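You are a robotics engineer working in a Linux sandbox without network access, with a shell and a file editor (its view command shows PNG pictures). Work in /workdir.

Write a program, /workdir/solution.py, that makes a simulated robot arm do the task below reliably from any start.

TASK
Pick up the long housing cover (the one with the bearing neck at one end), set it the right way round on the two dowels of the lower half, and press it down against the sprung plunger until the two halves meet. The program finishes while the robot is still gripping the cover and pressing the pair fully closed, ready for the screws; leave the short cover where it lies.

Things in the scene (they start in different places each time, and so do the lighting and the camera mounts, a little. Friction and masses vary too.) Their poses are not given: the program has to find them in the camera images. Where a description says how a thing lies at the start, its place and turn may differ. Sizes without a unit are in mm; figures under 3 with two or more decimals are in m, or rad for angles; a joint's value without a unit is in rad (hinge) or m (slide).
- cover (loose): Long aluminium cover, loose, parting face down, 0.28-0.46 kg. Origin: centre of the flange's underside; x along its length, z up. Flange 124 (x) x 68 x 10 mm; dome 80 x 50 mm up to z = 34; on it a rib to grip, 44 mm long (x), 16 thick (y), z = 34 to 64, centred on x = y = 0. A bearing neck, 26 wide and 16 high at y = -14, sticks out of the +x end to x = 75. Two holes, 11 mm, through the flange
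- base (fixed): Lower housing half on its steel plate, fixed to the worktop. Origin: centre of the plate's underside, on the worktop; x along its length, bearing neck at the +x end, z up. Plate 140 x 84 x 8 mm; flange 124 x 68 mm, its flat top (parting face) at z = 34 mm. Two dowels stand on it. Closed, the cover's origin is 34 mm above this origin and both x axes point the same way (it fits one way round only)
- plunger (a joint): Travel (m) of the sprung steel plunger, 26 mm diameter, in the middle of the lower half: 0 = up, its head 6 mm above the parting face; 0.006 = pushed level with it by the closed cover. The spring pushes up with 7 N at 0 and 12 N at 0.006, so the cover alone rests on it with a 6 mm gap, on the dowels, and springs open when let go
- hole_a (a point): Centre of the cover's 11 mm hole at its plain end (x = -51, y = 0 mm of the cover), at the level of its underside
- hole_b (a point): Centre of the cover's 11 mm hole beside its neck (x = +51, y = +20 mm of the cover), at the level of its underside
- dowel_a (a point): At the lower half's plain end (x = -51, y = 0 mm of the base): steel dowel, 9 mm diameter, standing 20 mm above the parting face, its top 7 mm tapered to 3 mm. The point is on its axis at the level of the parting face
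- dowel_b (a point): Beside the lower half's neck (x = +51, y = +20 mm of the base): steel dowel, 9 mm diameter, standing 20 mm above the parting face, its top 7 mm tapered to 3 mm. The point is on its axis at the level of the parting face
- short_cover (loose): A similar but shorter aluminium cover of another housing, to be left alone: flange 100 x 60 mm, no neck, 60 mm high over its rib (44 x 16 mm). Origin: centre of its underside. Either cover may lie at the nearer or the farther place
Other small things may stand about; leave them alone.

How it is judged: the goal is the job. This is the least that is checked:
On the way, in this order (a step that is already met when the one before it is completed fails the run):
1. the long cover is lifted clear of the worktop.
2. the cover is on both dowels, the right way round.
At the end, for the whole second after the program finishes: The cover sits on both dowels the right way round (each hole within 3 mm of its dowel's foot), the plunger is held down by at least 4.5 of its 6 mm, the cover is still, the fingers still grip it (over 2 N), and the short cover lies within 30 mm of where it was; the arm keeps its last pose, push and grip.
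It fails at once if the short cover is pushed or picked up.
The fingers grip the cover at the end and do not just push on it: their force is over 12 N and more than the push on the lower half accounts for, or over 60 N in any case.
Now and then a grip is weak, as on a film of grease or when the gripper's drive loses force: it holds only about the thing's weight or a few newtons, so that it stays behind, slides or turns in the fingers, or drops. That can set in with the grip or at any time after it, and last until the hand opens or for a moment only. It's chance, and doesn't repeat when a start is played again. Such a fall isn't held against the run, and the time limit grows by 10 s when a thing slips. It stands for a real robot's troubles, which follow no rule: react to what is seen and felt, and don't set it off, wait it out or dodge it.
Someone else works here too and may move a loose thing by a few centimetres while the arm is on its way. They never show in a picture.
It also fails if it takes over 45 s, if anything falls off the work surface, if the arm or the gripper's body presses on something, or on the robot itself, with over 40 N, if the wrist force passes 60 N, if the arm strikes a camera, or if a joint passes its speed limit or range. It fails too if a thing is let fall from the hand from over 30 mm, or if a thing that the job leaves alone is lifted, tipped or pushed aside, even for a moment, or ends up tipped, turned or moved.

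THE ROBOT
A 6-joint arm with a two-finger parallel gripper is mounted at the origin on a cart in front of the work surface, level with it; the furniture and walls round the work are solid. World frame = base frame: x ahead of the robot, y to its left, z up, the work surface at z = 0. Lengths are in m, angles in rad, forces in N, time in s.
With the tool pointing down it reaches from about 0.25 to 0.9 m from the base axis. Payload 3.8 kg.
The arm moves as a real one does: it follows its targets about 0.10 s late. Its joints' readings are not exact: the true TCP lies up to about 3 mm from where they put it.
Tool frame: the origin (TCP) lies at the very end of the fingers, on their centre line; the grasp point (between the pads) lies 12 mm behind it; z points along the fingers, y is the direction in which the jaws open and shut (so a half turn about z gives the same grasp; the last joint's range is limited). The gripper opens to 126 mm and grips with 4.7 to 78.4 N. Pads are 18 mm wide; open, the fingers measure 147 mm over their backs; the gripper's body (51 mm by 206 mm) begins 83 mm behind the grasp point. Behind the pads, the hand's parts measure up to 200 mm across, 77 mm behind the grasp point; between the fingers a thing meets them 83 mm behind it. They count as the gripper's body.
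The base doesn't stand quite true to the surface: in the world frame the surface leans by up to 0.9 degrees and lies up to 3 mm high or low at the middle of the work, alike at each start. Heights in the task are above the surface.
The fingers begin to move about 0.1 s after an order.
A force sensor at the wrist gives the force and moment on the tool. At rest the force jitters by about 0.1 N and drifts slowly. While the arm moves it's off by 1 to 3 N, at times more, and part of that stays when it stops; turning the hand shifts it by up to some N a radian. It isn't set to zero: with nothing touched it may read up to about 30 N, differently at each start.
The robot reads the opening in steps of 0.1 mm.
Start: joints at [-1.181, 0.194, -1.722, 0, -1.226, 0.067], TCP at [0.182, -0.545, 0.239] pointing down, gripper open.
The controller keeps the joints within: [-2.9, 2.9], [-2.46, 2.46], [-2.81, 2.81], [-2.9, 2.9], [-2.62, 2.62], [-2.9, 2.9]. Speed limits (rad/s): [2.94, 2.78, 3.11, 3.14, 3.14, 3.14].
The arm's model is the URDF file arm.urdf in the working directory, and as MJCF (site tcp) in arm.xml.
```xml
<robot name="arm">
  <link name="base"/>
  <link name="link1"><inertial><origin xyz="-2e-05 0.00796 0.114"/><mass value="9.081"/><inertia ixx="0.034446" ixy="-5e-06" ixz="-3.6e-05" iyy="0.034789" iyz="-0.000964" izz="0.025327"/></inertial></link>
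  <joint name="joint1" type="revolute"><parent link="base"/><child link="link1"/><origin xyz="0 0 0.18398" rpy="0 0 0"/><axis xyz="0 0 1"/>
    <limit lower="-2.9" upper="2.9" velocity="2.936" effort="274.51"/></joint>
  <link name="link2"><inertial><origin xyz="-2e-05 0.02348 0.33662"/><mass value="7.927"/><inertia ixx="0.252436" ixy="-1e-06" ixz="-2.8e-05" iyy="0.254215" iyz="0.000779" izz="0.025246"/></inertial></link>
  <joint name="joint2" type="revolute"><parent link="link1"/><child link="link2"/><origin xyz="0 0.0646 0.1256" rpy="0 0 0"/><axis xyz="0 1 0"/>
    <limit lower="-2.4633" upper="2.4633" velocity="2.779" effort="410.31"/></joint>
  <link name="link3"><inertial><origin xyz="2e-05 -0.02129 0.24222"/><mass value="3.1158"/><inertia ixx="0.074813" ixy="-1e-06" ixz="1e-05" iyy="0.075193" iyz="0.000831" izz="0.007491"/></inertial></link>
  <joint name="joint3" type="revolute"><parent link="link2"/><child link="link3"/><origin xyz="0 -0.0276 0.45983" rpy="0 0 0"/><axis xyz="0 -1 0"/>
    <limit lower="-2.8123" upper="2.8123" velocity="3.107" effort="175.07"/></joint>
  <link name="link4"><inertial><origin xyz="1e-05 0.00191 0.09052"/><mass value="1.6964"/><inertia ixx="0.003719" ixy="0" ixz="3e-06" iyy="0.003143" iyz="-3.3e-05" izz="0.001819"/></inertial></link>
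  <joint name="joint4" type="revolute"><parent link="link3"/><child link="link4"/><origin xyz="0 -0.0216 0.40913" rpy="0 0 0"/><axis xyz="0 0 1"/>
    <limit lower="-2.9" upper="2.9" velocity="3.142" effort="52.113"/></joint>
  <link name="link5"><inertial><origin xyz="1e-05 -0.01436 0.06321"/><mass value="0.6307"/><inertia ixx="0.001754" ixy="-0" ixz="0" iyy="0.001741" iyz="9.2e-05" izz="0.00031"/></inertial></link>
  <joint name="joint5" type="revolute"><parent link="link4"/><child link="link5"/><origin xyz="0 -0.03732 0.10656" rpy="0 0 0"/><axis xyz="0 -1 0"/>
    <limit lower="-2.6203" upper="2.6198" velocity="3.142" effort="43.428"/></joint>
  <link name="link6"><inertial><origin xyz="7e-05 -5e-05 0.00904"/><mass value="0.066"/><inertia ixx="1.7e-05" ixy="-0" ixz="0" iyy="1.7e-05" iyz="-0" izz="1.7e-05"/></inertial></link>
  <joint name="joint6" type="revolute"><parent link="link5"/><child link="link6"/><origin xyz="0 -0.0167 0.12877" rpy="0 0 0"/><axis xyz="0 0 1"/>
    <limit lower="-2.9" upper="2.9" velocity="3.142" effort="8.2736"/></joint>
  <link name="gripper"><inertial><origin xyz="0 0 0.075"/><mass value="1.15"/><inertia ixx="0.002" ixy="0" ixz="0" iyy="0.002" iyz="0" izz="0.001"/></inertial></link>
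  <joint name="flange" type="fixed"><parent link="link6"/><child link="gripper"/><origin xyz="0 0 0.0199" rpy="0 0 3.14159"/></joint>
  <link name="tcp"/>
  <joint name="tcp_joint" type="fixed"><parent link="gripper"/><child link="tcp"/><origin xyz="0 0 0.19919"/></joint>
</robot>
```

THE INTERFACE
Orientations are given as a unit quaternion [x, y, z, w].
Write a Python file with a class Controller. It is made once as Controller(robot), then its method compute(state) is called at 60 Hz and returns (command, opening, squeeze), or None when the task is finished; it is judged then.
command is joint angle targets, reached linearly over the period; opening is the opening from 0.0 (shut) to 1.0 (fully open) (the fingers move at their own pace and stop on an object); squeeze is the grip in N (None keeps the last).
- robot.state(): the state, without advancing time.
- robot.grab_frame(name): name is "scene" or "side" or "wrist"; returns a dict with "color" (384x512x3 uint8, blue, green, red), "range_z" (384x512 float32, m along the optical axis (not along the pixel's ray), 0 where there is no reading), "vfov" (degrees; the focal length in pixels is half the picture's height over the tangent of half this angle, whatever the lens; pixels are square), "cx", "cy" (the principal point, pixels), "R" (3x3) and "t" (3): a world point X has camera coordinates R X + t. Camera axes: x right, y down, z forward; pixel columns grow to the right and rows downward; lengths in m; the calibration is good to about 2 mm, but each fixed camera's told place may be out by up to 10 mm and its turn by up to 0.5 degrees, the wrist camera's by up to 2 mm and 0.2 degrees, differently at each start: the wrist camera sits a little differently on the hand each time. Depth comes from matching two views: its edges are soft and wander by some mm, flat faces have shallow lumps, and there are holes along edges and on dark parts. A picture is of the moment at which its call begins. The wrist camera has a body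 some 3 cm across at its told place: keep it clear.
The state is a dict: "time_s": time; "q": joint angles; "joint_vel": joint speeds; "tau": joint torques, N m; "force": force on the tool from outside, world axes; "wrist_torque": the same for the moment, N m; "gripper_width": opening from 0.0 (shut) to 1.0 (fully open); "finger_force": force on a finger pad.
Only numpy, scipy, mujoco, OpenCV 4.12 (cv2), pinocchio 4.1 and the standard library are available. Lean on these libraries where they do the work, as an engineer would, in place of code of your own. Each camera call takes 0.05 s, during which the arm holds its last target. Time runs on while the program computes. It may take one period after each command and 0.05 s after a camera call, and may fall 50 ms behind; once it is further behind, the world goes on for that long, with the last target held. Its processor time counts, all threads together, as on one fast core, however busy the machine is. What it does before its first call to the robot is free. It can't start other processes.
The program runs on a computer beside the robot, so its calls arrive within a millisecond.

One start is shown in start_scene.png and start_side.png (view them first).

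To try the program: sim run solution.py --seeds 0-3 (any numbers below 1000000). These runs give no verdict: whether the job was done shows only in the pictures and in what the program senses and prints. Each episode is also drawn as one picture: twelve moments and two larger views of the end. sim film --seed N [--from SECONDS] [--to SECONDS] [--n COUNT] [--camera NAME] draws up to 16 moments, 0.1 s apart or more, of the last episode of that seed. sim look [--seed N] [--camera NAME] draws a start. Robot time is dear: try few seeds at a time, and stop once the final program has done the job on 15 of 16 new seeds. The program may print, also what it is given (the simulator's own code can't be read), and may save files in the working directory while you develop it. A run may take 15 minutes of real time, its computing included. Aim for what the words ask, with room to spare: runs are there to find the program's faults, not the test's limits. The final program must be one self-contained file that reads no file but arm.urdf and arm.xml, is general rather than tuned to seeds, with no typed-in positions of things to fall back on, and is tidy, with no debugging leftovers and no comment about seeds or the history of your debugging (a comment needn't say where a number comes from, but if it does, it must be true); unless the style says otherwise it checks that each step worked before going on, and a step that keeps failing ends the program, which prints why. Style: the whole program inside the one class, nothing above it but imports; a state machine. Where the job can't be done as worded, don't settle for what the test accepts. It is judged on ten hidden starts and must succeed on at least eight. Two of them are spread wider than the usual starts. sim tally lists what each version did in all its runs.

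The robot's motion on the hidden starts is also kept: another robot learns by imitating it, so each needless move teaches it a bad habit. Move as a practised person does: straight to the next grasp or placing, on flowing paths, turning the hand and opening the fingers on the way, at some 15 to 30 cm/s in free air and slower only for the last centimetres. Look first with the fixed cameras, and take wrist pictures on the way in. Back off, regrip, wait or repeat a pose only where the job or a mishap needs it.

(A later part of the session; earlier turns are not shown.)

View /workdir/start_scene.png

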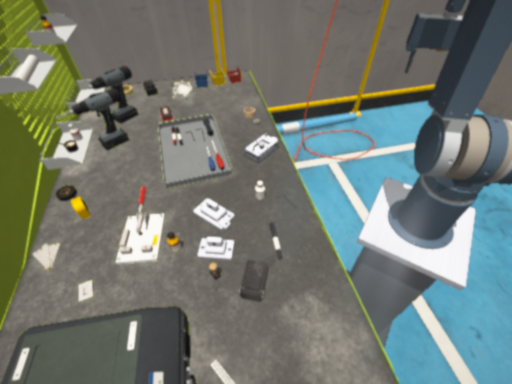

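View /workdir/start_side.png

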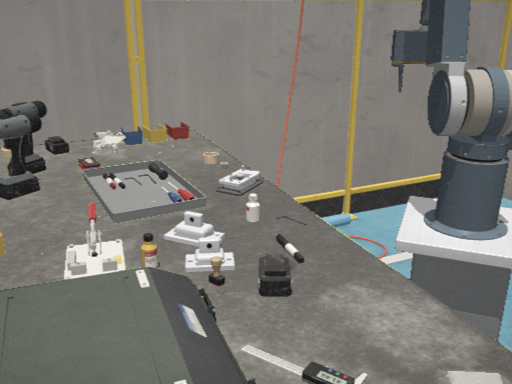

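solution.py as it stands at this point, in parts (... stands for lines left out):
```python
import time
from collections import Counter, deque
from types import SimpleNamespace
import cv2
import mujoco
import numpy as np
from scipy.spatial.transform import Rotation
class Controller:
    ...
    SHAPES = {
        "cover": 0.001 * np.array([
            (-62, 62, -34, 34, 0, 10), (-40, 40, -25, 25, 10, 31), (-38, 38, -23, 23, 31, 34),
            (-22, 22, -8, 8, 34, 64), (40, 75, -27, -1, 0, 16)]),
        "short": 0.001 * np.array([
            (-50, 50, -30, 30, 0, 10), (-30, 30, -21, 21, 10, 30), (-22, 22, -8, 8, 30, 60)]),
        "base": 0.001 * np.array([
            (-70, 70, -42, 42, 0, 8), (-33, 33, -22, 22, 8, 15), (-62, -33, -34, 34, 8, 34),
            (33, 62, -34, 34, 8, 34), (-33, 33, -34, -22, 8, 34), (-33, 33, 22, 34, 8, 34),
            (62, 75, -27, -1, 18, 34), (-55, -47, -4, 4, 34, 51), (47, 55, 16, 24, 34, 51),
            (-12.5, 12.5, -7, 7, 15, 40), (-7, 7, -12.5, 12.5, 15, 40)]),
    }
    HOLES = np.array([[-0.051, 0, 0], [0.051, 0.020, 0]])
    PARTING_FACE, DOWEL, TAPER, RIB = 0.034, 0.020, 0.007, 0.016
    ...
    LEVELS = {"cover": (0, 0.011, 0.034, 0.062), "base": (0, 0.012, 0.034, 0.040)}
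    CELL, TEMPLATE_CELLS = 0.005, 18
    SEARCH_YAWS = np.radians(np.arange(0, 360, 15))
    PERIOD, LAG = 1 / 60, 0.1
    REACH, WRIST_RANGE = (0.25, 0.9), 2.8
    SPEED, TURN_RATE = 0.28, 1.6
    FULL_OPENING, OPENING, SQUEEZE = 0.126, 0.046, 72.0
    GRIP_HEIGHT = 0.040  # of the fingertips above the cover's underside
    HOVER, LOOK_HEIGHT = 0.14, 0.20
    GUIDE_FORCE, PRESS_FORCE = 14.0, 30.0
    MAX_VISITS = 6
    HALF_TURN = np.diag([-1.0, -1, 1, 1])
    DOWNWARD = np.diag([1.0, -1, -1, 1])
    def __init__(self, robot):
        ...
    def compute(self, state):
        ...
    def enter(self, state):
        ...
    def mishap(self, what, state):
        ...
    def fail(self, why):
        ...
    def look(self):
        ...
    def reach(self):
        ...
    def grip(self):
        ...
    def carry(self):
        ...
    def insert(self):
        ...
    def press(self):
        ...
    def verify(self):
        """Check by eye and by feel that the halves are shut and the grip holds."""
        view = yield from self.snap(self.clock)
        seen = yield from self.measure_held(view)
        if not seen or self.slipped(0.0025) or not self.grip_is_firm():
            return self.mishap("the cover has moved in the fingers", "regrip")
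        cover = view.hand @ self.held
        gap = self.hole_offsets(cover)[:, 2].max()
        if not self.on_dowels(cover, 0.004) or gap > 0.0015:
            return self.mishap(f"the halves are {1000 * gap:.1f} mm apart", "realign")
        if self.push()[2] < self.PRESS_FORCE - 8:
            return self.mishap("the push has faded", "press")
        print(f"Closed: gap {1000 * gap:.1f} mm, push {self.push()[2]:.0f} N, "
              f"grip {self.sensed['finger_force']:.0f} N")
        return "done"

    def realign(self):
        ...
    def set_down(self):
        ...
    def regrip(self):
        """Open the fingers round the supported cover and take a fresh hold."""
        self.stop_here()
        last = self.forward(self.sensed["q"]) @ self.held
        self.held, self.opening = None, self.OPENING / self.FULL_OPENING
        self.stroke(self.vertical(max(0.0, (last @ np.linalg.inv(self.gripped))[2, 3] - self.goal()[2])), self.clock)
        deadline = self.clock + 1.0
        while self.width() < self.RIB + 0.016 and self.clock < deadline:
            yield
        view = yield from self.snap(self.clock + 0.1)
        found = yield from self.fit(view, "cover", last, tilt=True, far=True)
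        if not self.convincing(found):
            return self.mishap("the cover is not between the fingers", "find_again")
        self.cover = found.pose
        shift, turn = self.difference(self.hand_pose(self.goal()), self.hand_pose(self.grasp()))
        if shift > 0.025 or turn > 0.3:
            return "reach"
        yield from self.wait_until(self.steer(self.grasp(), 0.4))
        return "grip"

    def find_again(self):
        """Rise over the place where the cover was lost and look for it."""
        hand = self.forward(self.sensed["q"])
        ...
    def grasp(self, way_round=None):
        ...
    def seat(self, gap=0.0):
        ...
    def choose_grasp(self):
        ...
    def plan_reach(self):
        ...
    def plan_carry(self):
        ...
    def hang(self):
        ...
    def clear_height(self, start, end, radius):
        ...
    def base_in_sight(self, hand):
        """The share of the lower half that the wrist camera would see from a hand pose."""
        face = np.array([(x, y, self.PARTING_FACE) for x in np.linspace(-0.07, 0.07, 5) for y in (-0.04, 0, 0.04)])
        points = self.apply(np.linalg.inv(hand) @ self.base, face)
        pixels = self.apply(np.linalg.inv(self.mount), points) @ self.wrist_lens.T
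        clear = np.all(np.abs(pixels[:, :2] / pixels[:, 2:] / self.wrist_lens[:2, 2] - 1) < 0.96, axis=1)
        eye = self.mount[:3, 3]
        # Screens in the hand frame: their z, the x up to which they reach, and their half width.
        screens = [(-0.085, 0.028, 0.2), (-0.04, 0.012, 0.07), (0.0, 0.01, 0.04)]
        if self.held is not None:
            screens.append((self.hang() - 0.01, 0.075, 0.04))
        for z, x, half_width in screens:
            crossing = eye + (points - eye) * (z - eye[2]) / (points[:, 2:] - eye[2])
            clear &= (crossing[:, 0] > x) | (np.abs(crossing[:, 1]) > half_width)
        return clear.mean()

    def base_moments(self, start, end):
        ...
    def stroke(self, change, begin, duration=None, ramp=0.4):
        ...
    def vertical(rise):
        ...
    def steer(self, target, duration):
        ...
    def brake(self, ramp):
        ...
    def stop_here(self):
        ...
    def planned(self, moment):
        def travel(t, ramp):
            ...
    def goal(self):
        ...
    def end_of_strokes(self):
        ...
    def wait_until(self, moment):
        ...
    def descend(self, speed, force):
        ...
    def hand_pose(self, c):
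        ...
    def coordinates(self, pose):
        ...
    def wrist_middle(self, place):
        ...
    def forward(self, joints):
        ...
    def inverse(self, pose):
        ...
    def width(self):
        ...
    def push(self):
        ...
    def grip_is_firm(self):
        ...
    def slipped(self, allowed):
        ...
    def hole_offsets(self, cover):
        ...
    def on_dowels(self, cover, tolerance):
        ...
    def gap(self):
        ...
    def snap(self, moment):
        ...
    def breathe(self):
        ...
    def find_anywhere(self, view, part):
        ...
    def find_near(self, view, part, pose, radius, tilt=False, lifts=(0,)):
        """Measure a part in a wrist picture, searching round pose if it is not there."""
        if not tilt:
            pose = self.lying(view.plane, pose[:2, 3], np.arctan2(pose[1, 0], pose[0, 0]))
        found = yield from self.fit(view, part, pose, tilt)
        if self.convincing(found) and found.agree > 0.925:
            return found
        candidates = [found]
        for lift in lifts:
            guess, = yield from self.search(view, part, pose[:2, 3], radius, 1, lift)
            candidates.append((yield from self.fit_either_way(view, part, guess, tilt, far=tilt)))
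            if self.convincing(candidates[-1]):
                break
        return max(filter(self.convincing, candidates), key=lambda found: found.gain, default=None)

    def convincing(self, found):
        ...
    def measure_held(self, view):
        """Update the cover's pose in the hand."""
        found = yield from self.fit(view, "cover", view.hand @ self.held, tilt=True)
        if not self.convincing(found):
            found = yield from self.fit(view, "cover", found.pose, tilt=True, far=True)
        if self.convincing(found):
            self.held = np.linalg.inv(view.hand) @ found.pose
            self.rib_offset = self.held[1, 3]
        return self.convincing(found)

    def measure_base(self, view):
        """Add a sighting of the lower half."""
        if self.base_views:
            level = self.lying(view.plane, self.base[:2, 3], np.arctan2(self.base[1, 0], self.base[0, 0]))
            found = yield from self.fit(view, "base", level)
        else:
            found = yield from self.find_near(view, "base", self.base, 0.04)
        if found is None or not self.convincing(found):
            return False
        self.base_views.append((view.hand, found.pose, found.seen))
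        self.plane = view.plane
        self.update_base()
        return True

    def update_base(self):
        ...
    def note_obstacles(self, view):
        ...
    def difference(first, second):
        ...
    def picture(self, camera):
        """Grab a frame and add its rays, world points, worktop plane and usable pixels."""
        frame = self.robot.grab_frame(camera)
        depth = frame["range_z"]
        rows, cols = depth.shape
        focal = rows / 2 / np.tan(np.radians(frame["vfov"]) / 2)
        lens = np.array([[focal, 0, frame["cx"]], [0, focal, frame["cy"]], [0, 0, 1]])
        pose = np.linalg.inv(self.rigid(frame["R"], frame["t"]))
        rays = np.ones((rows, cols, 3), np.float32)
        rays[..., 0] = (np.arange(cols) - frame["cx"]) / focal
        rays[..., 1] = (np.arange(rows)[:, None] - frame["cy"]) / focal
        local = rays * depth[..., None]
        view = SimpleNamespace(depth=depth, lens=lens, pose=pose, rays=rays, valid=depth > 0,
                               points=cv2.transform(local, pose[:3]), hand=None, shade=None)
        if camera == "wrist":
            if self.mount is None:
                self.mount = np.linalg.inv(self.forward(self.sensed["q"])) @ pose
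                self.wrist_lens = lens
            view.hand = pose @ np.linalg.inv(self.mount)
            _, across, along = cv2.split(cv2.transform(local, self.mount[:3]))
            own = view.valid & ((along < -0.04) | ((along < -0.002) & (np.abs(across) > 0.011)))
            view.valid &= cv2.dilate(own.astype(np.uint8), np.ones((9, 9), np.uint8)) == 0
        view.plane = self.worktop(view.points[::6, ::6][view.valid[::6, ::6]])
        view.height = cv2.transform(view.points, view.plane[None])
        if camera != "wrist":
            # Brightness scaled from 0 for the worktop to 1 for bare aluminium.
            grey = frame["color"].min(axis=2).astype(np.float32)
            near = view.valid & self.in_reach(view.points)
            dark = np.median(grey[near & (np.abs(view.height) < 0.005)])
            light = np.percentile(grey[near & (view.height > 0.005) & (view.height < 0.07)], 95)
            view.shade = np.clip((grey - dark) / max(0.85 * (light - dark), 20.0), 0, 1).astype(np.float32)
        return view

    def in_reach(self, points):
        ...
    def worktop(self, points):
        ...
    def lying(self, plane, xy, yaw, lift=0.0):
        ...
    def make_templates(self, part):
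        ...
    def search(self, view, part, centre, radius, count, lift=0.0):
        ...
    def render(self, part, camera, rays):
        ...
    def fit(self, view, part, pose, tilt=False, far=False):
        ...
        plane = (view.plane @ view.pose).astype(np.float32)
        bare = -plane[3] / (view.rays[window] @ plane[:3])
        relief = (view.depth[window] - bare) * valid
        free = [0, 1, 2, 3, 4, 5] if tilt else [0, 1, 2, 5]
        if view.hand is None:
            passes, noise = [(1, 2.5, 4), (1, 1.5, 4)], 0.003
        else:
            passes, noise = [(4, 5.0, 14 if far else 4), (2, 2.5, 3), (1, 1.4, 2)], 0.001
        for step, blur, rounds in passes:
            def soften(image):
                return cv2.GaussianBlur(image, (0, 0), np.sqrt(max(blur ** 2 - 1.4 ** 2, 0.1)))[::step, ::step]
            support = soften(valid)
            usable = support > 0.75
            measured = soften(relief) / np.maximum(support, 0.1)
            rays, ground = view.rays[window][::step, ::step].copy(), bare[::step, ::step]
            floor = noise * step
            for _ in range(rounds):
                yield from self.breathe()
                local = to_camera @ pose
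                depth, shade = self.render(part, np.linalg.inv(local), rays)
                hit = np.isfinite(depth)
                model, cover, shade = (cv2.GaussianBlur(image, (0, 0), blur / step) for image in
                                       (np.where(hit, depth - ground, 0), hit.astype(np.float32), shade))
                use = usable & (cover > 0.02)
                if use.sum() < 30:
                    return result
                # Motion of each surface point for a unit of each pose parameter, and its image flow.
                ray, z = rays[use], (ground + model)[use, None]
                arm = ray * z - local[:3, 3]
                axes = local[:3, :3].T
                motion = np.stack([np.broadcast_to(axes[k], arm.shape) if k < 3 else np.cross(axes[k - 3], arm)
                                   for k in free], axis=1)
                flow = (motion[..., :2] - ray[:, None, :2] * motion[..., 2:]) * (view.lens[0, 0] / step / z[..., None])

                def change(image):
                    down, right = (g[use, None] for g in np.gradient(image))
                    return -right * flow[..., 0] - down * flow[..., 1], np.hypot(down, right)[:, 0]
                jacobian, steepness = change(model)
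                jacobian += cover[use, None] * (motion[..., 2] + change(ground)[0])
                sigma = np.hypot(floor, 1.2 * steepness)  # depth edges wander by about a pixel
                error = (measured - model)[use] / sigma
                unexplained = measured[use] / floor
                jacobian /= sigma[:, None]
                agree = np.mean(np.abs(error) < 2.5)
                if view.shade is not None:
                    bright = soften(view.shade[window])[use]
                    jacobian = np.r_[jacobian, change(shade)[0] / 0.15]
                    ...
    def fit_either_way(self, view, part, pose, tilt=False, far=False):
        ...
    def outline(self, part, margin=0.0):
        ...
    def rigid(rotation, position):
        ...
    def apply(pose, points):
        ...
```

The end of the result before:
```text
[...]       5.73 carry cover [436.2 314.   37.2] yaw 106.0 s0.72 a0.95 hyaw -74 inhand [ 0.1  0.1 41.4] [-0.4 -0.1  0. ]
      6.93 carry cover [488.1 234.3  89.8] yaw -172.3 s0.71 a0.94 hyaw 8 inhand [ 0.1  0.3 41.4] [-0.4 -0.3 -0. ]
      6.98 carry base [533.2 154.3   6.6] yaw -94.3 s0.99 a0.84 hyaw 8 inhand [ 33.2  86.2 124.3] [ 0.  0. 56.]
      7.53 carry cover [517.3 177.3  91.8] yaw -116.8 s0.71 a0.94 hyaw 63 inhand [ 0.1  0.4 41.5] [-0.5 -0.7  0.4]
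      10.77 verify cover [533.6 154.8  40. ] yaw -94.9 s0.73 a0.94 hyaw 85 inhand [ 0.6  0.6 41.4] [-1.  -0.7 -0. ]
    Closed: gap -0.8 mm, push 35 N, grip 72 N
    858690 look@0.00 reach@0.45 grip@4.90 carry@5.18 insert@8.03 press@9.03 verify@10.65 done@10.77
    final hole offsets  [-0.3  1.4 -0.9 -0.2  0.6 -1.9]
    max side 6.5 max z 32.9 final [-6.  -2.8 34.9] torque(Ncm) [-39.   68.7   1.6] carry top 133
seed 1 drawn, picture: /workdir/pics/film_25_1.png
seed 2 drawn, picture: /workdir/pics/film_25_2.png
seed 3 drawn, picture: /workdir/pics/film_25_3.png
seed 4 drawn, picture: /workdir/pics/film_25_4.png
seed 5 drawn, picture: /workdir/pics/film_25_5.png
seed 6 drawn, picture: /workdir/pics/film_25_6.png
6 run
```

```bash
cd /workdir/dev; cat > off.py <<'E'
import sys,os,pickle,numpy as np,cv2
os.chdir('/workdir');sys.path.insert(0,'/workdir')
from solution import Controller
np.set_printoptions(precision=2,suppress=True,linewidth=200)
class Rb:
    def grab_frame(s,n): return s.f
def run(g):
    try:
        while 1: next(g)
    except StopIteration as e: return e.value
def load(k):
    fr,log=pickle.load(open(f'/workdir/data/r{k}.pkl','rb'));r=Rb();c=Controller(r);V=[]
    for n,f,st,state in fr:
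        r.f=f;c.sensed=st;v=c.picture(n);v.state=state;v.color=f['color'];v.t=st['time_s'];V.append(v)
    return c,V,log
E
cat > t3.py <<'E'
from off import *
rows=[]
for k in('093231','065550'):
    c,V,log=load(k);im=[]
    for v in V:
        print(v.state,v.t,np.degrees(v.plane[:2]),c.lying(v.plane,np.array([.57,.07]),0)[2,3]*1e3)
        if v.state in('carry','verify'):
            loc=c.apply(np.linalg.inv(v.hand),v.points.reshape(-1,3)).reshape(384,512,3)
            fl=v.valid&(abs(loc[...,2]-.0305)<.003)&(loc[...,0]>.044)&(loc[...,0]<.059)&(abs(loc[...,1])<.03);Q=loc[fl]
            print('   flange slope',np.degrees(np.linalg.lstsq(np.c_[Q[:,:2],np.ones(len(Q))],Q[:,2],rcond=None)[0][:2]))
            g=cv2.cvtColor(v.color,cv2.COLOR_BGR2GRAY).astype(float);print('   ',g[125,170:182],g[125,290:302])
            d=cv2.applyColorMap(np.clip((loc[...,2]-.0305)/.006*255+128,0,255).astype(np.uint8),cv2.COLORMAP_TURBO)
            im.append(np.vstack([cv2.resize(x[70:310,155:320],None,fx=1.5*1,fy=1.5,interpolation=cv2.INTER_NEAREST) for x in(v.color,d)]))
    rows+=im
cv2.imwrite('/workdir/pics/a.png',np.hstack(rows))
E
python t3.py
```

View /workdir/pics/a.png

```text
look 0.0 [0. 0.] 0.0
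look 0.0 [-0.33 -0.27] 7.640367429072727
reach 2.9333 [-0.52 -0.59] 4.6900919017016145
reach 3.4333 [-0.51 -0.56] 4.417241059250735
reach 3.9333 [-0.42 -0.52] 4.275437305712301
carry 5.55 [-0.45 -0.51] 3.6993149621766936
   flange slope [-0.38 -0.14]
    [ 70.  65.  90. 222. 244. 240. 240. 239. 240. 240. 240. 239.] [242. 222. 128.  67.  72.  73.  72.  73.  75.  74.  74.  74.]
carry 6.05 [-0.45 -0.48] 4.302486322573768
   flange slope [ 0.28 -0.15]
    [ 60.  56.  79. 199. 231. 228. 227. 227. 226. 227. 226. 228.] [229. 193. 110.  73.  76.  75.  74.  74.  73.  72.  72.  73.]
carry 6.6167 [-0.62 -0.49] 4.4777815105254435
   flange slope [ 0.2  -0.21]
    [ 38.  30.  58. 209. 239. 234. 233. 234. 233. 233. 233. 233.] [237. 201. 108.  65.  69.  71.  73.  79.  83.  83.  80.  80.]
verify 9.85 [-0.62 -0.51] 4.088295180338017
   flange slope [ 0.26 -0.52]
    [ 42.  40.  42. 143. 175. 170. 170. 173. 174. 174. 174. 173.] [246. 251. 199.  87.  89.  83.  64.  75.  85.  83.  83.  82.]
look 0.0 [0. 0.] 0.0
look 0.0 [-0.45 -0.1 ] 3.8701526134867024
reach 3.5333 [-0.46 -0.46] 2.6168804400745818
reach 4.0167 [-0.5  -0.45] 2.744593755791669
carry 5.6333 [-0.49 -0.41] 2.7436062128959033
   flange slope [-0.05 -0.89]
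    [ 48.  46.  64. 153. 181. 177. 178. 181. 182. 185. 185. 184.] [186. 192. 161.  83.  31.  34.  36.  38.  41.  44.  45.  45.]
carry 6.4333 [-0.43 -0.47] 2.7129877786292713
   flange slope [-0.11 -0.84]
    [ 78.  74.  95. 206. 235. 231. 231. 231. 231. 231. 230. 231.] [231. 229. 229. 229. 229. 228. 228. 229. 229. 229. 219. 199.]
carry 7.0167 [-0.51 -0.56] 2.912363002718976
   flange slope [-0.08 -0.99]
    [ 64.  63.  91. 210. 238. 234. 233. 234. 234. 234. 233. 233.] [233. 233. 232. 231. 231. 232. 231. 232. 232. 231. 231. 233.]
verify 10.15 [-0.51 -0.57] 2.8866421641712283
   flange slope [-1.35 -1.1 ]
    [ 74.  73.  67. 181. 239. 241. 240. 239. 240. 240. 240. 240.] [240. 240. 244. 219. 127.  79.  84.  81.  69.  61.  52.  67.]
```

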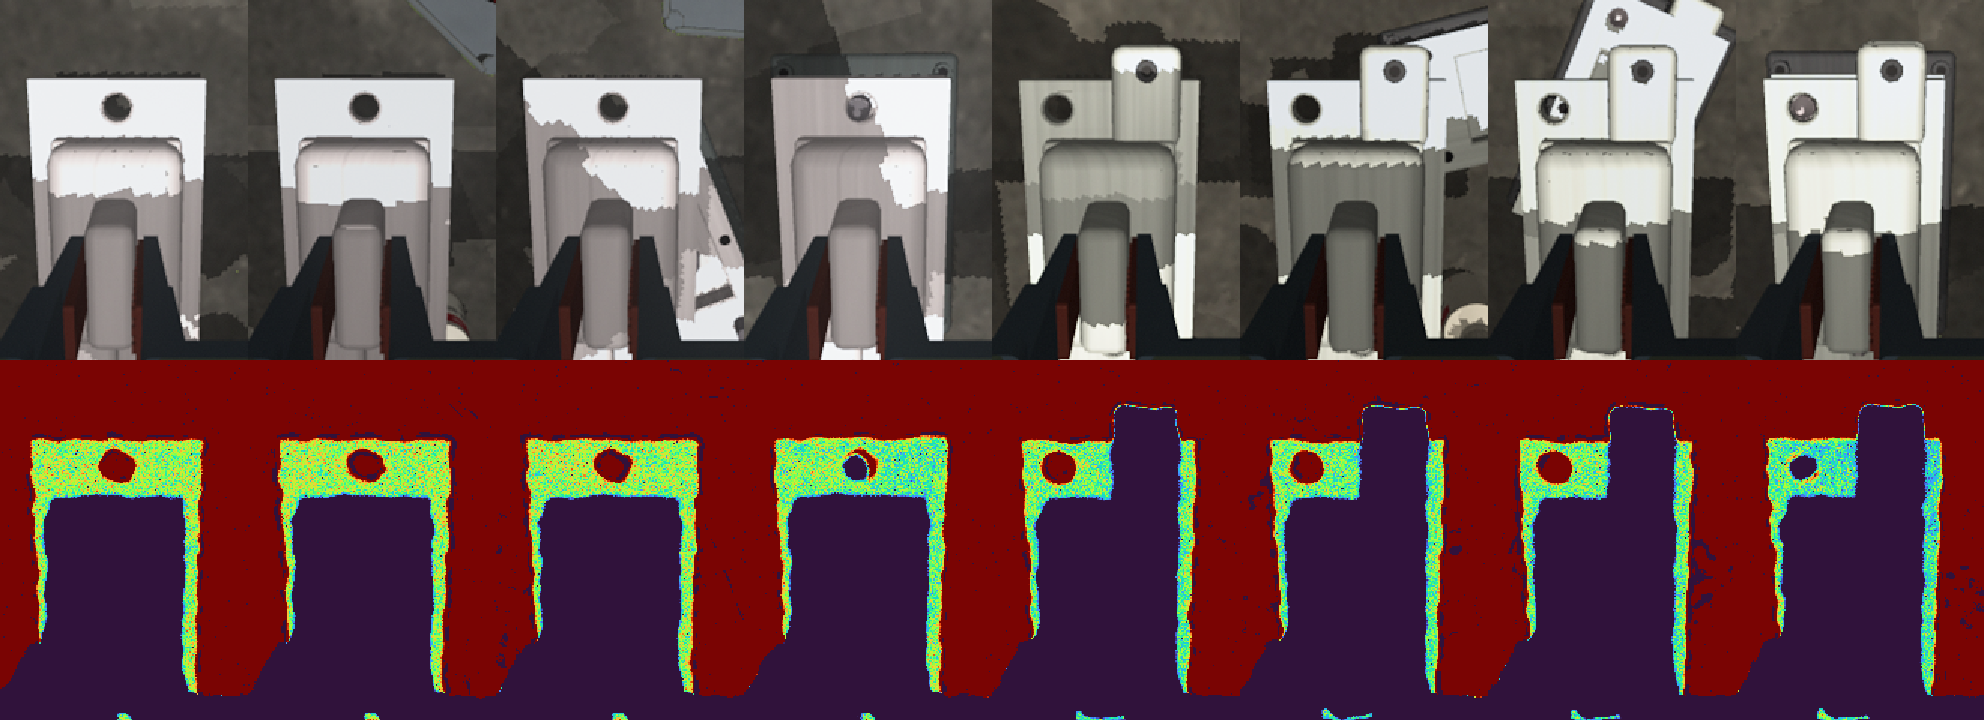

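```bash
cd /workdir/dev; cat > t4.py <<'E'
from off import *
import glob
src=open('/workdir/solution.py').read()
import off
def variant(name,reps):
    s=src
    for a,b in reps:
        assert a in s,a
        s=s.replace(a,b)
    ns={};exec(s,ns);off.Controller=ns['Controller'];R=[]
    for k in('093231','065550','177620','357056','130339','858690'):
        c,V,log=load(k);H=None;r=[]
        for v in V:
            if v.state=='carry':
                if H is None:
                    f=max((run(c.fit(v,'cover',v.hand@c.DOWNWARD@c.rigid(np.eye(3),(0,0,-.04))@w,True)) for w in(np.eye(4),c.HALF_TURN)),key=lambda f:f.gain);H=np.linalg.inv(v.hand)@f.pose
                f=run(c.fit(v,'cover',v.hand@H,True));G=np.linalg.inv(v.hand)@f.pose
                r.append([*G[:3,3]*1e3,*np.degrees([G[0,2],G[1,2],G[1,0]]),f.agree])
        R.append(np.array(r))
    print(name,'mean',np.vstack(R).mean(0),'within sd',np.vstack([r-r.mean(0) for r in R]).std(0));print('   roll',np.vstack(R)[:,4]);print('   pitch',np.vstack(R)[:,3])
variant('now',[])
variant('more rounds',[("(1, 1.4, 2)","(1, 1.4, 6)")])
dil=("np.hypot(floor, 1.2 * steepness)","np.hypot(floor, 1.2 * cv2.dilate(np.hypot(*np.gradient(model)),np.ones((5,5) if step==1 else (1,1),np.uint8))[use])")
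variant('dil',[dil])
variant('dil+rounds',[dil,("(1, 1.4, 2)","(1, 1.4, 6)")])
variant('mask',[("np.abs(across) > 0.011","np.abs(across) > 0.0")])
variant('mask+dil',[dil,("np.abs(across) > 0.011","np.abs(across) > 0.0")])
E
python t4.py
```

```text
now mean [-0.23 -0.37 40.6  -0.36 -0.22  0.17  0.95] within sd [0.07 0.17 0.05 0.07 0.28 0.13 0.  ]
   roll [-0.1  -0.16 -0.7  -0.04 -0.69 -0.22  0.18  0.58 -0.33 -0.76 -0.25  0.27  0.24 -0.6  -0.1  -0.29 -0.7 ]
   pitch [-0.53 -0.5  -0.51 -0.16 -0.38 -0.45 -0.27 -0.26 -0.16 -0.32 -0.37 -0.22 -0.3  -0.37 -0.35 -0.44 -0.47]
more rounds mean [-0.24 -0.4  40.58 -0.34 -0.21  0.15  0.95] within sd [0.05 0.13 0.03 0.06 0.21 0.11 0.  ]
   roll [-0.15 -0.21 -0.63 -0.06 -0.55 -0.22  0.06  0.37 -0.31 -0.64 -0.24  0.13  0.19 -0.4  -0.12 -0.27 -0.58]
   pitch [-0.53 -0.5  -0.52 -0.16 -0.36 -0.37 -0.27 -0.27 -0.14 -0.29 -0.31 -0.22 -0.24 -0.32 -0.4  -0.46 -0.44]
dil mean [-0.22 -0.37 40.53 -0.3  -0.14  0.15  0.97] within sd [0.05 0.17 0.03 0.05 0.2  0.12 0.  ]
   roll [-0.06 -0.14 -0.49 -0.05 -0.54 -0.18  0.19  0.53 -0.31 -0.6  -0.18  0.26  0.26 -0.29 -0.04 -0.19 -0.48]
   pitch [-0.46 -0.48 -0.46 -0.14 -0.29 -0.33 -0.22 -0.21 -0.15 -0.3  -0.3  -0.17 -0.23 -0.28 -0.35 -0.39 -0.38]
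dil+rounds mean [-0.23 -0.41 40.52 -0.29 -0.1   0.14  0.97] within sd [0.04 0.11 0.03 0.04 0.12 0.08 0.  ]
   roll [-0.08 -0.15 -0.33 -0.07 -0.37 -0.18  0.13  0.38 -0.3  -0.43 -0.15  0.19  0.23 -0.06 -0.05 -0.13 -0.32]
   pitch [-0.46 -0.47 -0.46 -0.15 -0.29 -0.28 -0.22 -0.22 -0.14 -0.28 -0.27 -0.16 -0.18 -0.23 -0.35 -0.38 -0.35]
mask mean [-0.21 -0.34 40.76 -0.58 -0.41  0.16  0.95] within sd [0.1  0.23 0.13 0.19 0.42 0.17 0.01]
   roll [-0.31 -0.35 -1.21 -0.23 -1.06 -0.2  -0.02  0.58 -0.4  -1.2  -0.29  0.15  0.23 -0.81 -0.14 -0.39 -1.29]
   pitch [-0.71 -0.83 -0.9  -0.42 -0.78 -1.2  -0.36 -0.36 -0.2  -0.42 -0.84 -0.3  -0.4  -0.58 -0.45 -0.59 -0.6 ]
mask+dil mean [-0.2  -0.34 40.73 -0.59 -0.27  0.16  0.97] within sd [0.09 0.23 0.1  0.15 0.28 0.16 0.  ]
   roll [-0.24 -0.3  -0.72 -0.2  -0.8  -0.14  0.02  0.44 -0.43 -0.94 -0.24  0.16  0.21 -0.4  -0.04 -0.17 -0.81]
   pitch [-0.82 -0.85 -0.8  -0.54 -0.75 -1.1  -0.37 -0.47 -0.27 -0.44 -0.85 -0.33 -0.4  -0.52 -0.51 -0.59 -0.46]
```

```bash
cd /workdir; cat > dev/ed.py <<'E'
class Ed:
    def __enter__(s): s.s=open('/workdir/solution.py').read(); return s
    def __call__(s,a,b):
        assert s.s.count(a)==1,(s.s.count(a),a)
        s.s=s.s.replace(a,b)
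    def between(s,a,b,new):
        i=s.s.index(a);j=s.s.index(b,i);s.s=s.s[:i]+new+s.s[j:]
    def __exit__(s,t,*a):
        if t is None: open('/workdir/solution.py','w').write(s.s)
E
cd dev; python - <<'E'
from ed import Ed
with Ed() as rep:
    rep('''                    return -right * flow[..., 0] - down * flow[..., 1], np.hypot(down, right)[:, 0]
                jacobian, steepness = change(model)
                jacobian += cover[use, None] * (motion[..., 2] + change(ground)[0])
                sigma = np.hypot(floor, 1.2 * steepness)  # depth edges wander by about a pixel
''','''                    return -right * flow[..., 0] - down * flow[..., 1]
                jacobian = change(model) + cover[use, None] * (motion[..., 2] + change(ground))
                # Depth edges wander by a pixel or two, so steep places count for less.
                steepness = np.hypot(*np.gradient(model))
                if view.hand is not None and step == 1:
                    steepness = cv2.dilate(steepness, np.ones((5, 5), np.uint8))
                sigma = np.hypot(floor, 1.2 * steepness[use])
''')
    rep("change(shade)[0]","change(shade)")
    rep("found.agree > 0.925","found.agree > 0.945")
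    rep.between('''        if self.convincing(found):
            self.held =''','''    def measure_base''','''        if not self.convincing(found):
            return False
        self.held = np.linalg.inv(view.hand) @ found.pose
        if self.difference(self.gripped, self.held)[1] < 0.025:
            # Unless it has clearly turned, the jaws hold it squarer than the picture can tell.
            pivot = np.array([0, 0, self.GRIP_HEIGHT])
            square = self.gripped[:3, :3]
            self.held = self.rigid(square, self.apply(self.held, pivot) - square @ pivot)
        self.rib_offset = self.held[1, 3]
        return True

''')
    rep('''        if self.base_views:
            level =''','''        if self.held is not None:
            carried = view.valid & (view.height > self.PARTING_FACE + self.DOWEL + 0.008)
            view.valid &= cv2.dilate(carried.astype(np.uint8), np.ones((9, 9), np.uint8)) == 0
        if self.base_views:
            level =''')
    rep("gap = self.hole_offsets(cover)[:, 2].max()","gap = np.mean(self.apply(cover, self.HOLES) @ view.plane[:3]) + view.plane[3] - self.PARTING_FACE")
E
cat > t5.py <<'E'
from off import *
for k in('093231','065550','177620','357056','130339','858690'):
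    c,V,log=load(k);b=run(c.find_anywhere(V[1],'base'));cv=run(c.find_anywhere(V[1],'cover'))
    for v in V[2:]:
        if v.state!='reach':break
        for part,p in(('base',b),('cover',cv)):
            f=run(c.find_near(v,part,p,.05))
            if f: g=run(c.fit(v,part,f.pose@c.HALF_TURN));print(k,part,'seen %.2f agree %.3f flipped %.3f'%(f.seen,f.agree,g.agree),'gain %.0f %.0f'%(f.gain*1e3,g.gain*1e3))
E
python t5.py
```

```text
093231 base seen 0.86 agree 0.998 flipped 0.908 gain 100 89
093231 base seen 0.99 agree 0.999 flipped 0.936 gain 96 87
093231 cover seen 0.85 agree 0.978 flipped 0.875 gain 73 60
093231 base seen 0.79 agree 0.988 flipped 0.938 gain 88 82
093231 cover seen 0.99 agree 0.978 flipped 0.871 gain 65 54
065550 base seen 0.90 agree 1.000 flipped 0.935 gain 98 88
065550 cover seen 0.64 agree 0.981 flipped 0.883 gain 74 63
065550 base seen 0.96 agree 0.998 flipped 0.939 gain 97 88
065550 cover seen 0.99 agree 0.975 flipped 0.866 gain 68 57
177620 base seen 0.85 agree 0.994 flipped 0.915 gain 97 89
177620 base seen 0.99 agree 0.989 flipped 0.934 gain 102 93
177620 cover seen 0.99 agree 0.982 flipped 0.877 gain 73 60
177620 base seen 0.43 agree 0.951 flipped 0.900 gain 43 40
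177620 cover seen 0.99 agree 0.981 flipped 0.876 gain 69 57
357056 base seen 0.97 agree 0.999 flipped 0.939 gain 101 92
357056 cover seen 0.71 agree 0.983 flipped 0.907 gain 59 55
357056 base seen 0.98 agree 0.976 flipped 0.920 gain 94 86
357056 cover seen 0.99 agree 0.976 flipped 0.871 gain 61 58
357056 base seen 0.66 agree 0.955 flipped 0.894 gain 69 64
357056 cover seen 0.95 agree 0.973 flipped 0.862 gain 59 52
130339 base seen 0.97 agree 1.000 flipped 0.942 gain 100 91
130339 cover seen 0.89 agree 0.982 flipped 0.871 gain 73 61
130339 base seen 0.90 agree 0.984 flipped 0.935 gain 97 89
130339 cover seen 0.95 agree 0.984 flipped 0.889 gain 65 56
130339 base seen 0.75 agree 0.975 flipped 0.926 gain 87 81
130339 cover seen 0.96 agree 0.982 flipped 0.873 gain 64 53
858690 base seen 0.93 agree 0.990 flipped 0.909 gain 101 91
858690 cover seen 0.99 agree 0.978 flipped 0.878 gain 66 55
```

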